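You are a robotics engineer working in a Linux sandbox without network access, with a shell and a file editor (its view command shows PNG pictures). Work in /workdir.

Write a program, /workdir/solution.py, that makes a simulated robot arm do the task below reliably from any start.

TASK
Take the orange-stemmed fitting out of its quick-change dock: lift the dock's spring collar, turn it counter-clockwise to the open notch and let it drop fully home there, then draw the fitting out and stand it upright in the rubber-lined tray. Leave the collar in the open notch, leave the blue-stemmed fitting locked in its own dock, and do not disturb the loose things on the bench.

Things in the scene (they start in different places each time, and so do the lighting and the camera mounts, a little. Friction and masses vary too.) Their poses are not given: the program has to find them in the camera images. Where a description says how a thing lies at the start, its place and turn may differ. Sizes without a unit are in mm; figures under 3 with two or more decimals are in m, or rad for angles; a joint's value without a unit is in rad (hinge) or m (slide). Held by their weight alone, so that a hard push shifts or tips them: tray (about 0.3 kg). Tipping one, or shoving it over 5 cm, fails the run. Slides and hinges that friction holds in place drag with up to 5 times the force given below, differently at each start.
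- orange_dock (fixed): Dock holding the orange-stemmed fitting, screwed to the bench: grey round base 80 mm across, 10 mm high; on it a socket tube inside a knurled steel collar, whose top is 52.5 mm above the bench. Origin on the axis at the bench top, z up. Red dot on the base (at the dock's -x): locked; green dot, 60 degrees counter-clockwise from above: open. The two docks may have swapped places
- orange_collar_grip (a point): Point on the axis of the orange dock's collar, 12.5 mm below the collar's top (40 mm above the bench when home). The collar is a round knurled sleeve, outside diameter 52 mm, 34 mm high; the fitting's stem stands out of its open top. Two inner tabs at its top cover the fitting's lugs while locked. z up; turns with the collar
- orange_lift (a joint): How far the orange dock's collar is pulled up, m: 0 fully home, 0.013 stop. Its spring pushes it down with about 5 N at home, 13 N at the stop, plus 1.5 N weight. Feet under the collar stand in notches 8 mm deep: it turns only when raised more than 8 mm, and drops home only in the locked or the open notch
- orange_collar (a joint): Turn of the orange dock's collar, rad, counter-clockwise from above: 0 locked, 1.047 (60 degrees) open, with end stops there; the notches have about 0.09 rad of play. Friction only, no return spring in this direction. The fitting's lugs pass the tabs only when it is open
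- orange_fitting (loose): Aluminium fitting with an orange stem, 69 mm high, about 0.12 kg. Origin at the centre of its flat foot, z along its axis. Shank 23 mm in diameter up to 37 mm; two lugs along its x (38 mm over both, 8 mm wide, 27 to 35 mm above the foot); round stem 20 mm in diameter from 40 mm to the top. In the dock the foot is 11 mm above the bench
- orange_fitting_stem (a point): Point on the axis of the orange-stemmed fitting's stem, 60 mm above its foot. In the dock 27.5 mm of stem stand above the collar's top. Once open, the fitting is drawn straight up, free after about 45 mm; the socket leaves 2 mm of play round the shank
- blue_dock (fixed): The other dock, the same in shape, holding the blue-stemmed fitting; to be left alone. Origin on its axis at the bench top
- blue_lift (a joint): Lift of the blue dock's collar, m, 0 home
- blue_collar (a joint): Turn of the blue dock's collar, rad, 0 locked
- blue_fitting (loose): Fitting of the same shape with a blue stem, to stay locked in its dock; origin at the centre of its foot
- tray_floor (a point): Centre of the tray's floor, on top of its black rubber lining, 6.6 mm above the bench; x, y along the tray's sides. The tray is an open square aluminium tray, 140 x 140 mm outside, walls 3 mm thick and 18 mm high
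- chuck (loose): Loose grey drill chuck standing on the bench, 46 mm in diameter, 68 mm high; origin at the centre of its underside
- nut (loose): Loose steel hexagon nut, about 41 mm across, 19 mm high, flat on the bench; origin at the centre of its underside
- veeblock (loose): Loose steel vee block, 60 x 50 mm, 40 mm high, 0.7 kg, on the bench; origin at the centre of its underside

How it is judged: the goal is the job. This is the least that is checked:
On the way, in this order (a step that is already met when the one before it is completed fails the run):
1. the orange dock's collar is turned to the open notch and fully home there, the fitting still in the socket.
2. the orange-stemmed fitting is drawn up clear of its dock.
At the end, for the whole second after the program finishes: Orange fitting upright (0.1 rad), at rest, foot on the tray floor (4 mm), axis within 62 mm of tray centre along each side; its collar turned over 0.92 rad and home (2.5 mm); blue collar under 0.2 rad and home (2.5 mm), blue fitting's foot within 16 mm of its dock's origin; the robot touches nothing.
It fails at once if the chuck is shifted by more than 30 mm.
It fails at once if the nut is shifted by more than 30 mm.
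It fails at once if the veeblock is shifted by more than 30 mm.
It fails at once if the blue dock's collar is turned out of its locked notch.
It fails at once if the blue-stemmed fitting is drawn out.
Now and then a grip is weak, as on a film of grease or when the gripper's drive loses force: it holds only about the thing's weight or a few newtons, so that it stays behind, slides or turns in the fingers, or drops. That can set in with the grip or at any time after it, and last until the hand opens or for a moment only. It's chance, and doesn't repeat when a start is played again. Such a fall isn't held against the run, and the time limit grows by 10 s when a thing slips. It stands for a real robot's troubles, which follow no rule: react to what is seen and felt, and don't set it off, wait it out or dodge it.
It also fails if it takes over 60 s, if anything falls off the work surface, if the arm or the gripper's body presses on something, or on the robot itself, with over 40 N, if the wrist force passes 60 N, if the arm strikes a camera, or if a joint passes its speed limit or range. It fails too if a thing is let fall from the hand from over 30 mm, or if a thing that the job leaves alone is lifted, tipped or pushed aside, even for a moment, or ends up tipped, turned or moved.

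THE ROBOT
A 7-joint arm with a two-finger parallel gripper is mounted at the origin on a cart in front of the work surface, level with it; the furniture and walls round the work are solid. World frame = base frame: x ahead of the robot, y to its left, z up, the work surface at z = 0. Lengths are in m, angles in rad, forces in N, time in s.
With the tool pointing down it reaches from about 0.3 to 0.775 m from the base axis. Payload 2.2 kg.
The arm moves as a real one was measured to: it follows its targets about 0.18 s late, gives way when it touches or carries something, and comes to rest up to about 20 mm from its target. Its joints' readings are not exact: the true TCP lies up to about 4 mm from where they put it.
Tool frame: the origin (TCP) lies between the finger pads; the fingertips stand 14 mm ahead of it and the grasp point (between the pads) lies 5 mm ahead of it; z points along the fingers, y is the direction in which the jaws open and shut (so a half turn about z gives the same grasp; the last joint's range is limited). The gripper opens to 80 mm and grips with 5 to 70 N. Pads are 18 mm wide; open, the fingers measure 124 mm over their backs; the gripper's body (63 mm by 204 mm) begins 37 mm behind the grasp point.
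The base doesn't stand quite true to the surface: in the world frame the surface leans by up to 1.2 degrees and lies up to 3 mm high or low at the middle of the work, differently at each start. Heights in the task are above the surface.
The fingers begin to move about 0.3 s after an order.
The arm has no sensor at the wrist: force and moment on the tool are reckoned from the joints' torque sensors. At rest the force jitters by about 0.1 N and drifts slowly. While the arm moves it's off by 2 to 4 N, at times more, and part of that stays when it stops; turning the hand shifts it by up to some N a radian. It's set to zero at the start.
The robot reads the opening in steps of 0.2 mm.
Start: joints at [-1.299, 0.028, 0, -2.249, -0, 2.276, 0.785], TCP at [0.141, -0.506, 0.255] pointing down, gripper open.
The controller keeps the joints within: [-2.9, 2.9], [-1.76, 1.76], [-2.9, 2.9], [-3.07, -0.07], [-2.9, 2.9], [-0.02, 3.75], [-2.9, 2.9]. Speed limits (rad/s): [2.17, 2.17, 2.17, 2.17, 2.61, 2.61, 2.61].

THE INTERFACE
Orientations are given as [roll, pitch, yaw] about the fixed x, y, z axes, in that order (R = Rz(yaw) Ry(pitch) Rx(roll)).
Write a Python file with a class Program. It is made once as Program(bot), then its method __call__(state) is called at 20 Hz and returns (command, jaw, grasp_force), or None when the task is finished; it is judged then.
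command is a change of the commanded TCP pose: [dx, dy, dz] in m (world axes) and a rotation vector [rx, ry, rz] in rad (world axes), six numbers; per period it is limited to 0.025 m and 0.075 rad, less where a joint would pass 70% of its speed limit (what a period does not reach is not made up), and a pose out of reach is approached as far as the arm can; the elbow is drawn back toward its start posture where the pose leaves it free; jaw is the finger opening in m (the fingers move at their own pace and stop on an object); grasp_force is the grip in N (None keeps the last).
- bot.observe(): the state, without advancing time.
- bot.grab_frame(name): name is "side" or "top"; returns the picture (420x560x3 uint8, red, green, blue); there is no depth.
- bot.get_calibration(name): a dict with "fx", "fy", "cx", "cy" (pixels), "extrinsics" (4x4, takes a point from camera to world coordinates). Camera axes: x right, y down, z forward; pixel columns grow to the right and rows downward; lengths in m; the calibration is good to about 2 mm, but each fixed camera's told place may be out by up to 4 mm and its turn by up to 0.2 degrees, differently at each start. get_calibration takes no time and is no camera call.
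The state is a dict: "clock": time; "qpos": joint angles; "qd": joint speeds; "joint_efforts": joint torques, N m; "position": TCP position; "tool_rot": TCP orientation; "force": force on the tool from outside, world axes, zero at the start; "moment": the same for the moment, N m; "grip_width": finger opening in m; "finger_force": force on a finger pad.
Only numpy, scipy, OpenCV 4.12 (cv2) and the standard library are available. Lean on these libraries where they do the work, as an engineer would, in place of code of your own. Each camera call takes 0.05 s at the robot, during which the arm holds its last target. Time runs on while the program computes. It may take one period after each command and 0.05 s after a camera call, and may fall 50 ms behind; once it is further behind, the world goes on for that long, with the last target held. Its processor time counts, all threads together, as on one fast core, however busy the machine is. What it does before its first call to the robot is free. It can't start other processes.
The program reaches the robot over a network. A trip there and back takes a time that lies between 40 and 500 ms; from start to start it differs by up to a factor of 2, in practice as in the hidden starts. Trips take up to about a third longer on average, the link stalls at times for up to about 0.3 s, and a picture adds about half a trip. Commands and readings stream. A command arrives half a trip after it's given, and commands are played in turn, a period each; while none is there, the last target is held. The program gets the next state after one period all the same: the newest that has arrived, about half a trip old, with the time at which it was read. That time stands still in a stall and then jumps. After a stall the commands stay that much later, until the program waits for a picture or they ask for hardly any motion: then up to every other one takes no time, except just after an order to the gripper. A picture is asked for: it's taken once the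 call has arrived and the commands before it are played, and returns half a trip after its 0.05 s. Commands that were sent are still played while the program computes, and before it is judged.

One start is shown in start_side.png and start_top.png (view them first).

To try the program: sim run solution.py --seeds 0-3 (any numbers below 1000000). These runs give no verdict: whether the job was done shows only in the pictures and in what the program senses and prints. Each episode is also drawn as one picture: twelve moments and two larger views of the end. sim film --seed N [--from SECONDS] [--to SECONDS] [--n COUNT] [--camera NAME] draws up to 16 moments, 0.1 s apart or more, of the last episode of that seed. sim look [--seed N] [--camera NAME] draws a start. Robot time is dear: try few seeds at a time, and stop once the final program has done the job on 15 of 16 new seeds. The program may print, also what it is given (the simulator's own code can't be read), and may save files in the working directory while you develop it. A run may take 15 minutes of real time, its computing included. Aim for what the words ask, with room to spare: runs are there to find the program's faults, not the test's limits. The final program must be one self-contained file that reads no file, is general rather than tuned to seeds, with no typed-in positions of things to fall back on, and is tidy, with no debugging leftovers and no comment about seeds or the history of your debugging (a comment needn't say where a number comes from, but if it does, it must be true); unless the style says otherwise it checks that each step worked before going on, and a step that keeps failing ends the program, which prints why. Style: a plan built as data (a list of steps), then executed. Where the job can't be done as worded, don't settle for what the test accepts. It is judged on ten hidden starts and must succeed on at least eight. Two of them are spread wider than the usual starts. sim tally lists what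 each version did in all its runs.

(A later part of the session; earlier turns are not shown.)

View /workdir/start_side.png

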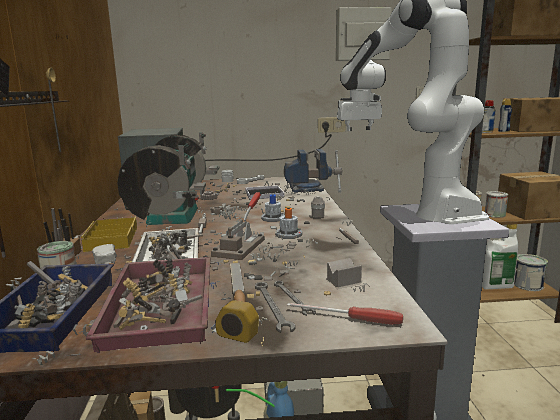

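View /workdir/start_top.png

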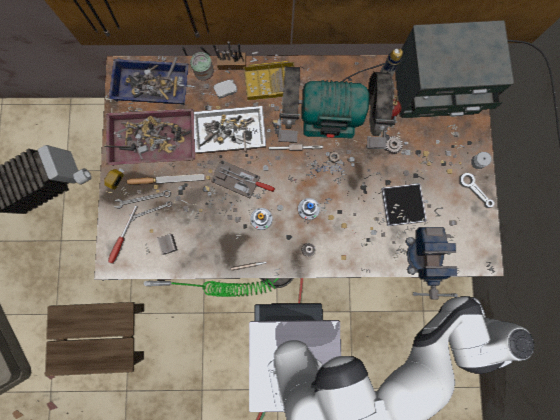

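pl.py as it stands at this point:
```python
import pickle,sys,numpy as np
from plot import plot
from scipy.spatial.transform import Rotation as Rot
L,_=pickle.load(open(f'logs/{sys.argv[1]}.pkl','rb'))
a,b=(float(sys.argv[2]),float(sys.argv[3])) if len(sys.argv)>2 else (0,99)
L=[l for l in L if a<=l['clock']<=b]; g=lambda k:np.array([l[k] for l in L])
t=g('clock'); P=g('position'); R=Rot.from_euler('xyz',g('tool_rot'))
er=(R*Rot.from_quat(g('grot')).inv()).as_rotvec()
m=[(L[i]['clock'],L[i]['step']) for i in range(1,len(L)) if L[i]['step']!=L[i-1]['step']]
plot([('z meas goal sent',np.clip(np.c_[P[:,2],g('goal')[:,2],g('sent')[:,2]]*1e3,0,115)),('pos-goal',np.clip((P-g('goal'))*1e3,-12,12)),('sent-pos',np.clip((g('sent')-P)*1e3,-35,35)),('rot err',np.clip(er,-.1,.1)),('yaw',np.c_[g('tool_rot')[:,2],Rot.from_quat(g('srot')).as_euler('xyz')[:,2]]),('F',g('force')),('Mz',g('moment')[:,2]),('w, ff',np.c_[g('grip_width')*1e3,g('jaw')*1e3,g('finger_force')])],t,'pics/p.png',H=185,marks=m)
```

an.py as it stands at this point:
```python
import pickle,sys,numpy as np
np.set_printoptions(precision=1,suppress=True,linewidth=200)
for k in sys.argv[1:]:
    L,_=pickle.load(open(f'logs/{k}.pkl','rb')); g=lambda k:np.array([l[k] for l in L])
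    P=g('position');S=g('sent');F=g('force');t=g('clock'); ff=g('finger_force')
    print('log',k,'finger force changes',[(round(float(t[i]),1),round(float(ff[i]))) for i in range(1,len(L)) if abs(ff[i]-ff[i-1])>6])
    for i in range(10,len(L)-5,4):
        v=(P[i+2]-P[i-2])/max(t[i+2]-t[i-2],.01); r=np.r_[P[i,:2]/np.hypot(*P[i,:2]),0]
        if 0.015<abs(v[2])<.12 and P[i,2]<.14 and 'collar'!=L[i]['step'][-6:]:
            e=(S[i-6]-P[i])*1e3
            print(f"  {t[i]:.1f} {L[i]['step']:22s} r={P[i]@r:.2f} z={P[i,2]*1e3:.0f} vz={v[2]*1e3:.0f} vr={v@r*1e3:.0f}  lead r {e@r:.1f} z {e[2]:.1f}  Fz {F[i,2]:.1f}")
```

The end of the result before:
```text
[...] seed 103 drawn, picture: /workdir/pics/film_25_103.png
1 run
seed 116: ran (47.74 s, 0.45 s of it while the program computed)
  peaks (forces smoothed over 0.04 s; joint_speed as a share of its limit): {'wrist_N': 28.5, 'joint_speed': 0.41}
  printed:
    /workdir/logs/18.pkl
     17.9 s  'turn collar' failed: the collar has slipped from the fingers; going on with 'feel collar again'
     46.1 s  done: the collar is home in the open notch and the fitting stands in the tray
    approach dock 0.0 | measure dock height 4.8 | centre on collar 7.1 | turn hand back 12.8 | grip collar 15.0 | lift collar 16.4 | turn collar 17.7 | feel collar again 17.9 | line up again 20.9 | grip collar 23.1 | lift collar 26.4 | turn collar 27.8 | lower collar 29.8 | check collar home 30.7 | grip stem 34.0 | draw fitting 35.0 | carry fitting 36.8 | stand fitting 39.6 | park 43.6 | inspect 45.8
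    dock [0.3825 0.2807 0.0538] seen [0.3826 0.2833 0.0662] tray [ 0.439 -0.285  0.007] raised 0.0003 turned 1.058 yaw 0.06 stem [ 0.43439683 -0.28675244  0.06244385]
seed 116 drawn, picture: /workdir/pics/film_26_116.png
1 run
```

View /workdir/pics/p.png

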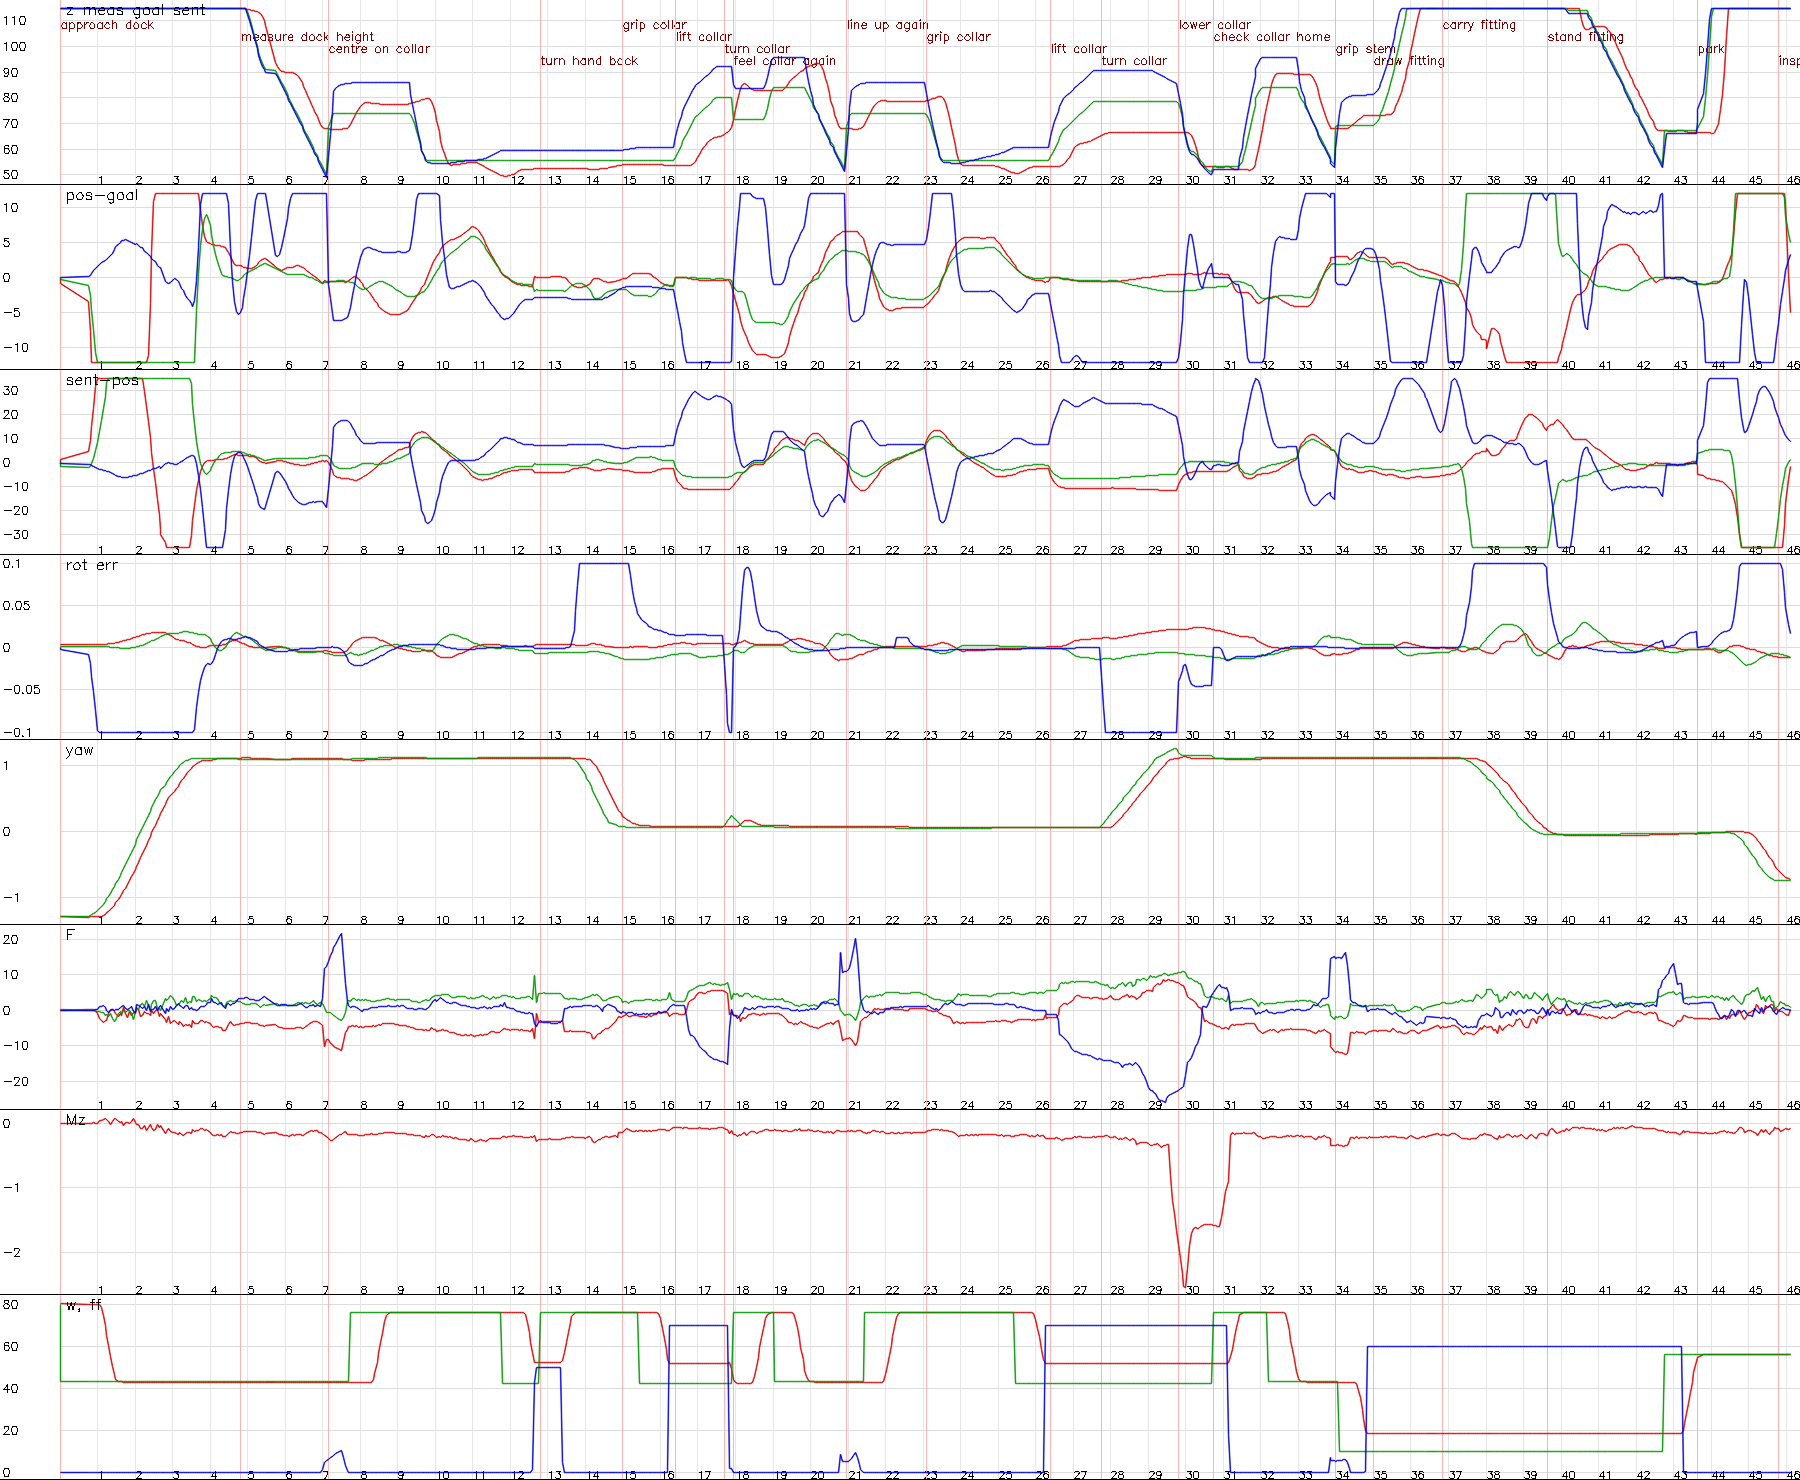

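```bash
cd /workdir; cat > model.py <<'E'
import numpy as np
def fk(q):
    t1=q[...,0];t2=t1-q[...,1];t3=t2-q[...,2]
    u=lambda t:np.stack([np.sin(t),np.cos(t)],-1); n=lambda t:np.stack([np.cos(t),-np.sin(t)],-1)
    a=.316*u(t1)+.0825*n(t1); b=.384*u(t2)-.0825*n(t2); c=.088*n(t3)-.205*u(t3)
    x=np.concatenate([a+b+c+[0,.333],t3[...,None]],-1)
    d=lambda v,s:s*np.stack([v[...,1],-v[...,0],np.ones_like(t1)],-1)
    return x,np.stack([d(a+b+c,1),d(b+c,-1),d(c,-1)],-1)
def ik(x,q,n=2):
    for _ in range(n):
        y,J=fk(q); q=q+np.linalg.solve(J,(x-y)[...,None])[...,0]
    return q
# Kq(3) Kx Kr Dq(3) Dx fr(3) mass | linear: payload, bias(3)
P0=np.r_[np.log([30,25,25,400,15,6,5,2,37,1,1,.4,1]),0,0,0,0]
def step(q,v,qd,P,dt):
    E=np.exp(P[...,:13]); x,J=fk(q); JT=np.swapaxes(J,-1,-2); I=np.eye(3)
    W=lambda a,b:JT@(np.stack([a,a,b],-1)[...,None]*J)
    K=E[...,0:3,None]*I+W(E[...,3],E[...,4]); D=E[...,5:8,None]*I+W(E[...,8],2+0*E[...,8])
    M=E[...,12,None,None]*(np.diag([.8,.3,.08])+W(3+0*E[...,8],.02+0*E[...,8]))
    A=M+dt*D; b=(M@v[...,None])[...,0]+dt*((K@(qd-q)[...,None])[...,0]-3*P[...,13,None]*J[...,1,:]+P[...,14:17])
    f=E[...,9:12]*dt; w=v.copy()
    for _ in range(3):
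        for i in range(3):
            r=b[...,i]-(A[...,i,:]*w).sum(-1)+A[...,i,i]*w[...,i]
            w[...,i]=np.sign(r)*np.maximum(abs(r)-f[...,i],0)/A[...,i,i]
    return q+dt*w,w
E
cat > fit.py <<'E'
import pickle,numpy as np
from model import *
from scipy.spatial.transform import Rotation as R
from scipy.optimize import least_squares
N=36; X=[];U=[];V=[]
def pl(p,rot):
    az=np.arctan2(p[:,1],p[:,0]); z=rot.apply([0,0,1]); return np.c_[np.hypot(p[:,0],p[:,1]),p[:,2],np.arcsin(-(z[:,0]*np.cos(az)+z[:,1]*np.sin(az)))]
for k in (0,1,2,3,4,5,6,7,9,12,18):
    L,_=pickle.load(open(f'logs/{k}.pkl','rb')); g=lambda k:np.array([l[k] for l in L])
    x=pl(g('position'),R.from_euler('xyz',g('tool_rot'))); u=pl(g('sent'),R.from_quat(g('srot'))); t=g('clock'); ff=g('finger_force')
    az=np.arctan2(g('position')[:,1],g('position')[:,0])
    for i in range(8,min(len(L),600)-N,8):
        s=slice(i,i+N)
        if ff[s].max()<.3 and np.diff(t[i-6:i+N]).max()<.08 and np.diff(t[i-6:i+N]).min()>0 and np.ptp(az[s])<.05 and x[s,1].max()<.2 and np.ptp(x[s,1])>.004:
            X.append(x[s]);U.append(u[i-8:i+N]);V.append((x[i+1]-x[i-1])/.1)
X=np.array(X);U=np.array(U);V=np.array(V); print(len(X))
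q0=ik(X[:,0],np.tile([.5,-2,2.5],(len(X),1)),8); v0=np.linalg.solve(fk(q0)[1],V[...,None])[...,0]
QD=ik(U,np.tile([.5,-2,2.5],U.shape[:2]+(1,)),8)
def sim(P,lag):
    B=len(P); q=np.tile(q0,(B,1,1)); v=np.tile(v0,(B,1,1)); PP=np.broadcast_to(P[:,None],(B,len(X),17)); out=[]
    for i in range(N):
        out.append(fk(q)[0])
        for s in range(3): q,v=step(q,v,QD[:,8+i-lag],PP,.05/3)
    e=(np.stack(out,2)-X)*[1e3,1e3,150]
    return np.concatenate([e.reshape(B,-1),3*(P-P0)],1)
best=None
for lag in (2,3,4):
    def jac(p):
        r=sim(np.vstack([p,p+.01*np.eye(17)]),lag); return (r[1:]-r[0]).T/.01
    r=least_squares(lambda p:sim(p[None],lag)[0],P0,jac,loss='soft_l1',max_nfev=15)
    print(lag,r.cost,np.sqrt((r.fun[:-17].reshape(-1,3)**2).mean(0)),np.exp(r.x[:13]).round(2),r.x[13:].round(2))
    if best is None or r.cost<best[0]: best=(r.cost,lag,r.x)
pickle.dump(best,open('data/fit.pkl','wb'))
E
time python3 fit.py; python3 pl.py 17 5 28
```

View /workdir/pics/p.png

```text
93
2 3982.01472220516 [0.8230245  2.16123734 0.44034848] [ 17.51   8.66  13.48 160.04   5.91   5.47   4.2    3.05  30.28   0.58
   0.46   0.36   1.49] [ 0.57 -0.43  0.22  0.3 ]
3 3549.3650190227127 [0.76827248 2.03405386 0.4321627 ] [ 19.69  11.61  17.14 195.61   5.88   5.66   5.76   3.3   31.57   0.66
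   0.55   0.44   1.39] [ 0.73 -0.56  0.28  0.38]
4 3353.8696646867916 [0.73107781 2.03157312 0.43422313] [ 22.1   14.04  19.49 221.64   5.5    5.86   6.6    3.08  29.01   0.72
   0.63   0.49   1.21] [ 0.81 -0.6   0.29  0.42]

real	0m13.705s
user	0m22.732s
sys	0m0.221s
```

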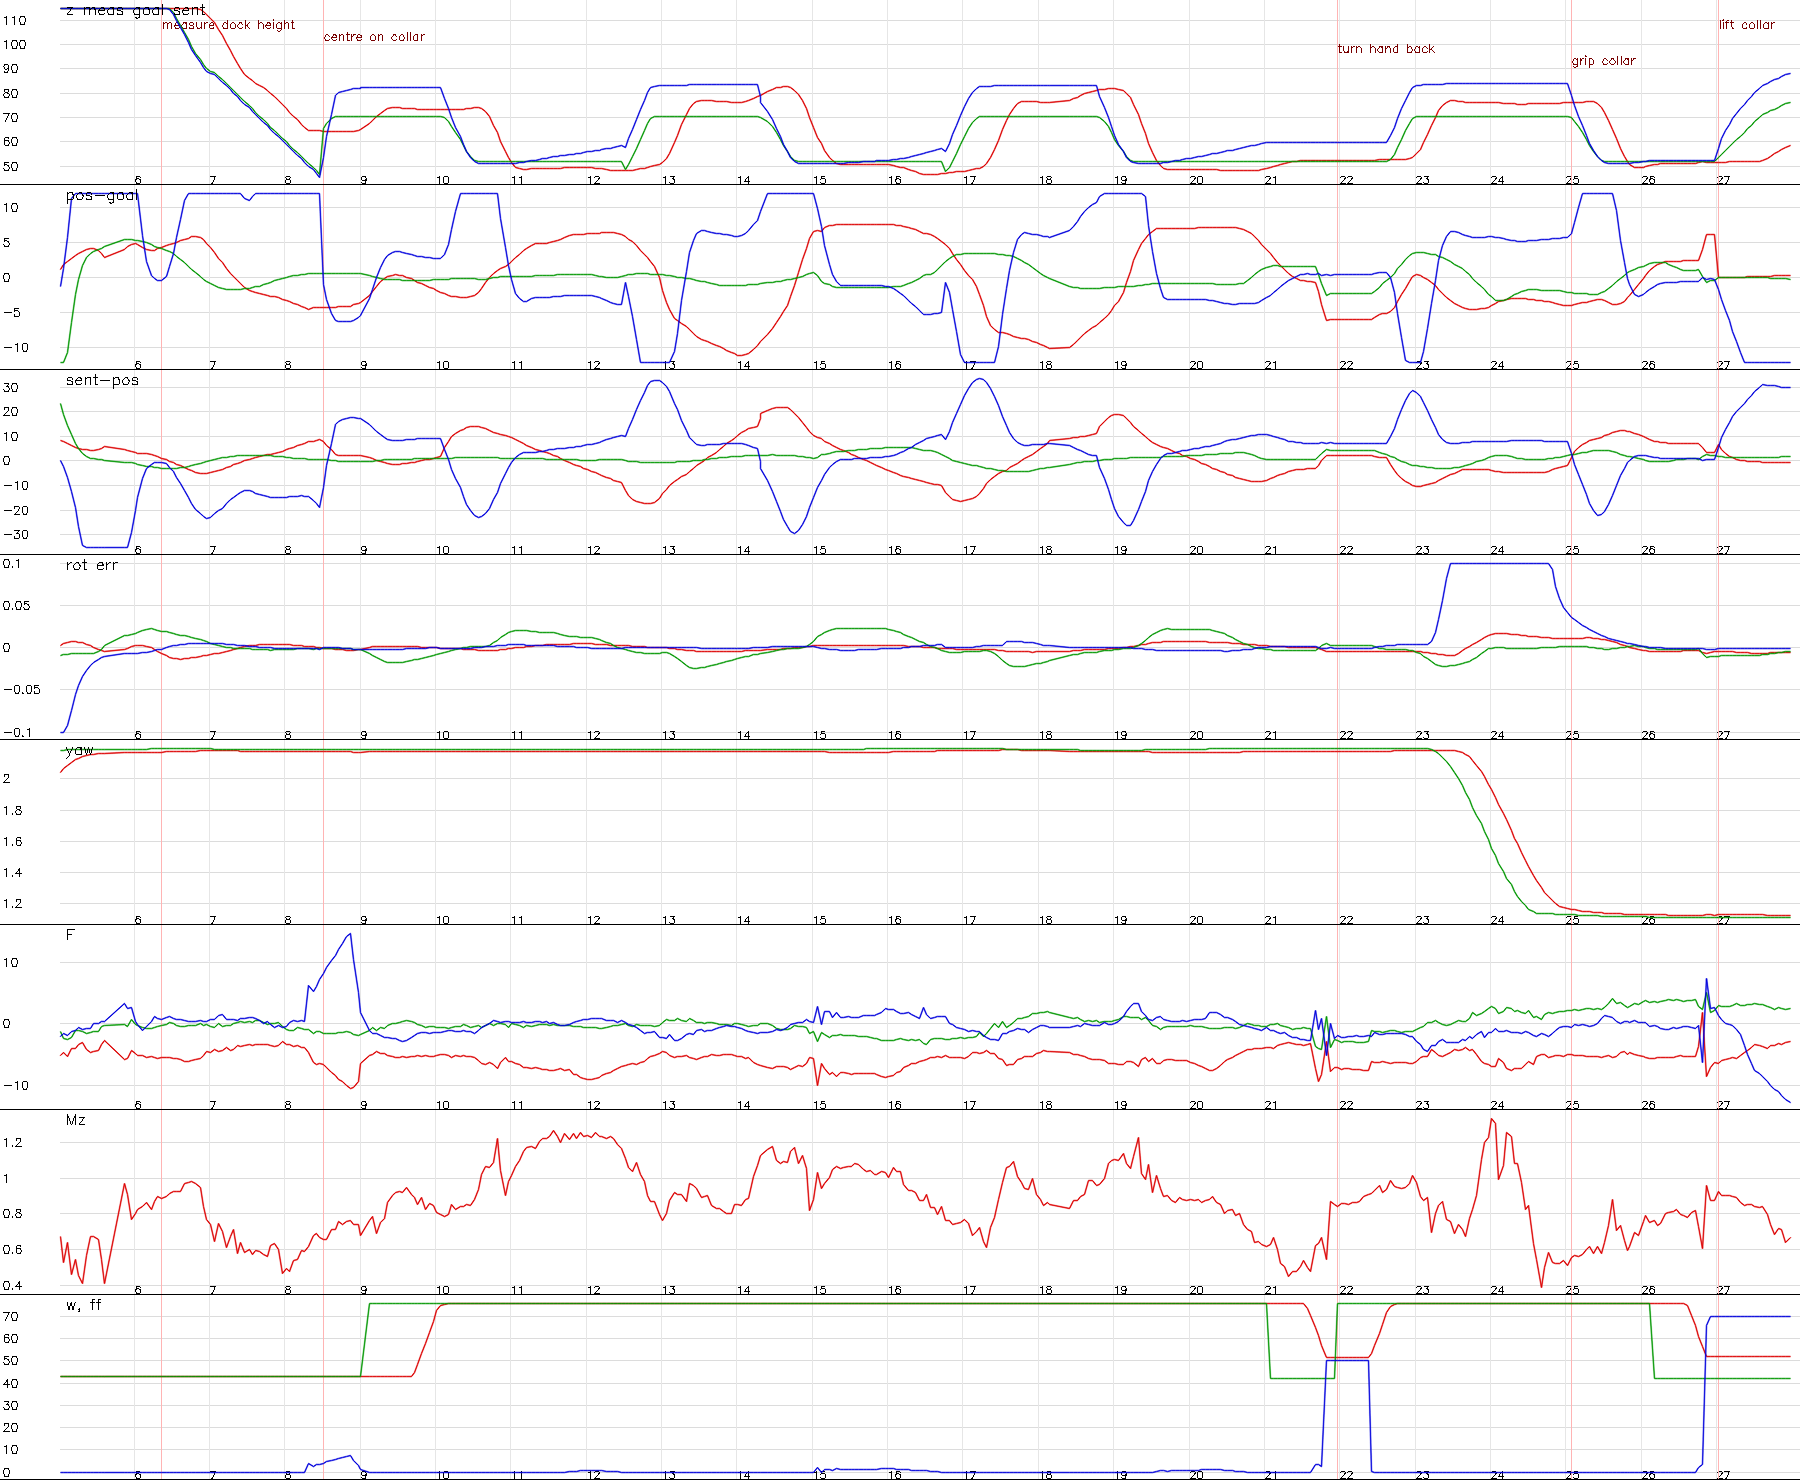

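```bash
cd /workdir; cat > tune.py <<'E'
import pickle,numpy as np
from model import *
P=pickle.load(open('data/fit.pkl','rb'))[2]
G=[];Wr=[];Wz=[];EX=[];z=[.21]
def mv(e,sp,wr=0,wz=0):
    s=z[0]; d=abs(e-s); n=int(np.ceil(max(d/sp,2*np.sqrt(d))/.05))
    for u in np.arange(1,n+1)/n: G.append(s+(e-s)*u*u*(3-2*u));Wr.append(wr);Wz.append(wz);EX.append(0)
    z[0]=e
def hold(T,wr=0,wz=0,ex=0):
    for _ in range(int(T*20)): G.append(z[0]);Wr.append(wr);Wz.append(wz);EX.append(ex)
def ramp(e,wr):
    while z[0]>e: z[0]-=.0015;G.append(z[0]);Wr.append(wr);Wz.append(0);EX.append(0)
hold(.2);mv(.118,.12);hold(.4);mv(.088,.04,.3);ramp(.062,1);hold(.2,1)
def straddle(w):
    mv(.072,.05,.3);hold(w,.5,.1);mv(.054,.04,1);hold(.5,1.5);hold(.6,1.5,.5,1);hold(.3,1,1,1)
straddle(1.5);mv(.082,.05,.5);hold(1.3,.7,.1);ramp(.062,1);hold(.2,1);straddle(2.2)
mv(.082,.05,.5);hold(1.3,.7,.1);ramp(.062,1);mv(.064,.1,1);hold(.8,1,.2);mv(.135,.045,1);hold(.3,.5)
G=np.array(G);Wr=np.array(Wr);Wz=np.array(Wz)
C=[(r,f,b) for r in (.42,.5,.6,.67) for f,b in ((-.2,0),(0,.002),(.25,-.002))]
def run(X,show=False):
    B=len(X); X=X[:,None,:]; r=np.array([c[0] for c in C]); PP=np.tile(P,(B,len(C),1)); PP[...,9:12]+=np.array([c[1] for c in C])[:,None]; off=np.array([[c[2],0,0] for c in C])
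    goal=lambda i:np.stack([r,0*r+G[max(i,0)],0*r],-1)
    q=np.tile(ik(goal(0),np.tile([.5,-2,2.5],(len(C),1)),8),(B,1,1)); v=0*q; qd=[q]*4; trim=0*q; lead=0*q; want=0*q; d=0; E=[]
    for i in range(len(G)):
        e=goal(i-6)-fk(q)[0]; E.append(e); rise=G[i]-G[max(i-1,0)]
        if abs(rise)>1e-5:
            want=(X[...,0:3] if rise>0 else X[...,3:6])*[1e-3,1e-3,1e-2]+0*q; trim[...,1]*=.8
            if np.sign(rise)!=d: trim[...,0]*=X[...,6]; trim[...,2]*=X[...,7]
            d=np.sign(rise)
        lead+=.3*(want-lead)
        if abs(G[i]-G[max(i-11,0)])<.035: trim+=.05*np.clip(e,-.012,.012)*np.stack([X[...,8],1.8*EX[i]+0*X[...,8],X[...,9]],-1)
        qd.append(ik(goal(i)+off+lead+trim,qd[-1]))
        for s in range(3): q,v=step(q,v,qd[-5],PP,.05/3)
    E=np.array(E)*1e3; c=np.sqrt(((E[...,0]**2*Wr[:,None,None]).sum(0)/Wr.sum()+(E[...,1]**2*Wz[:,None,None]).sum(0)/Wz.sum()*.5+(E[...,2]**2).mean(0)*.01).mean(1))
    if show:
        for b in range(B): print(X[b,0].round(2),c[b].round(2),'max r',np.abs(E[Wr>=1,b,:,0]).max(0).round(1),'z',np.abs(E[Wz>=1,b,:,1]).max(0).round(1))
    return c
np.set_printoptions(suppress=True,linewidth=220)
x0=np.array([-3,12,0,7,-1,0,1,1,1.8,1.8])
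run(np.array([x0,[-3,12,0,7,-1,0,0,1,1.8,1.8],[-3,12,0,7,-1,0,0,0,1.8,1.8],[-3,12,0,7,-1,0,0,0,1,1]]),True)
m=x0.astype(float); s=np.array([3,3,1,3,2,1,.5,.5,.8,.8]); rng=np.random.default_rng(0)
for it in range(14):
    X=m+s*rng.standard_normal((80,10)); X[:,6:8]=X[:,6:8].clip(0,1); X[:,8]=X[:,8].clip(.8,3);X[:,9]=X[:,9].clip(0,3); c=run(X); el=X[np.argsort(c)[:14]]; m=el.mean(0); s=.7*el.std(0)+.35*s
run(m[None],True)
E
time python3 tune.py
```

```text
[-3.  12.   0.   7.  -1.   0.   1.   1.   1.8  1.8] 5.03 max r [ 7.7  7.6  8.9  7.8  8.   8.3  8.1  8.3 10.2  8.9  8.2 10.3] z [1.4 0.7 2.3 2.5 0.5 1.9 4.  2.3 1.3 5.2 4.1 1.1]
[-3.  12.   0.   7.  -1.   0.   0.   1.   1.8  1.8] 4.04 max r [6.8 6.8 6.  6.9 6.3 8.  7.1 7.2 6.3 7.6 7.2 6.5] z [0.3 1.1 2.3 1.1 0.8 1.7 2.6 2.2 0.9 3.4 3.1 0.4]
[-3.  12.   0.   7.  -1.   0.   0.   0.   1.8  1.8] 3.69 max r [5.7 5.8 5.6 5.8 5.8 6.1 6.  5.9 6.8 6.6 6.1 7.8] z [0.1 0.8 2.5 1.2 0.7 2.1 2.4 2.1 1.3 3.3 3.  0.7]
[-3. 12.  0.  7. -1.  0.  0.  0.  1.  1.] 3.37 max r [4.  4.7 4.5 3.8 5.5 5.2 4.3 5.6 6.1 4.3 5.2 6.5] z [0.2 0.9 2.7 1.2 0.3 2.  2.3 1.5 1.2 2.9 2.2 0.9]
[-1.91  9.07  1.23  4.54  0.56 -1.74  0.29  0.1   1.84  0.72] 2.29 max r [3.8 3.9 3.3 2.9 3.8 3.6 3.  3.4 3.7 2.7 3.1 3.3] z [1.4 2.2 3.3 1.2 1.4 1.8 0.9 0.9 1.4 1.8 2.2 0.9]

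real	0m41.108s
user	0m40.567s
sys	0m0.411s
```

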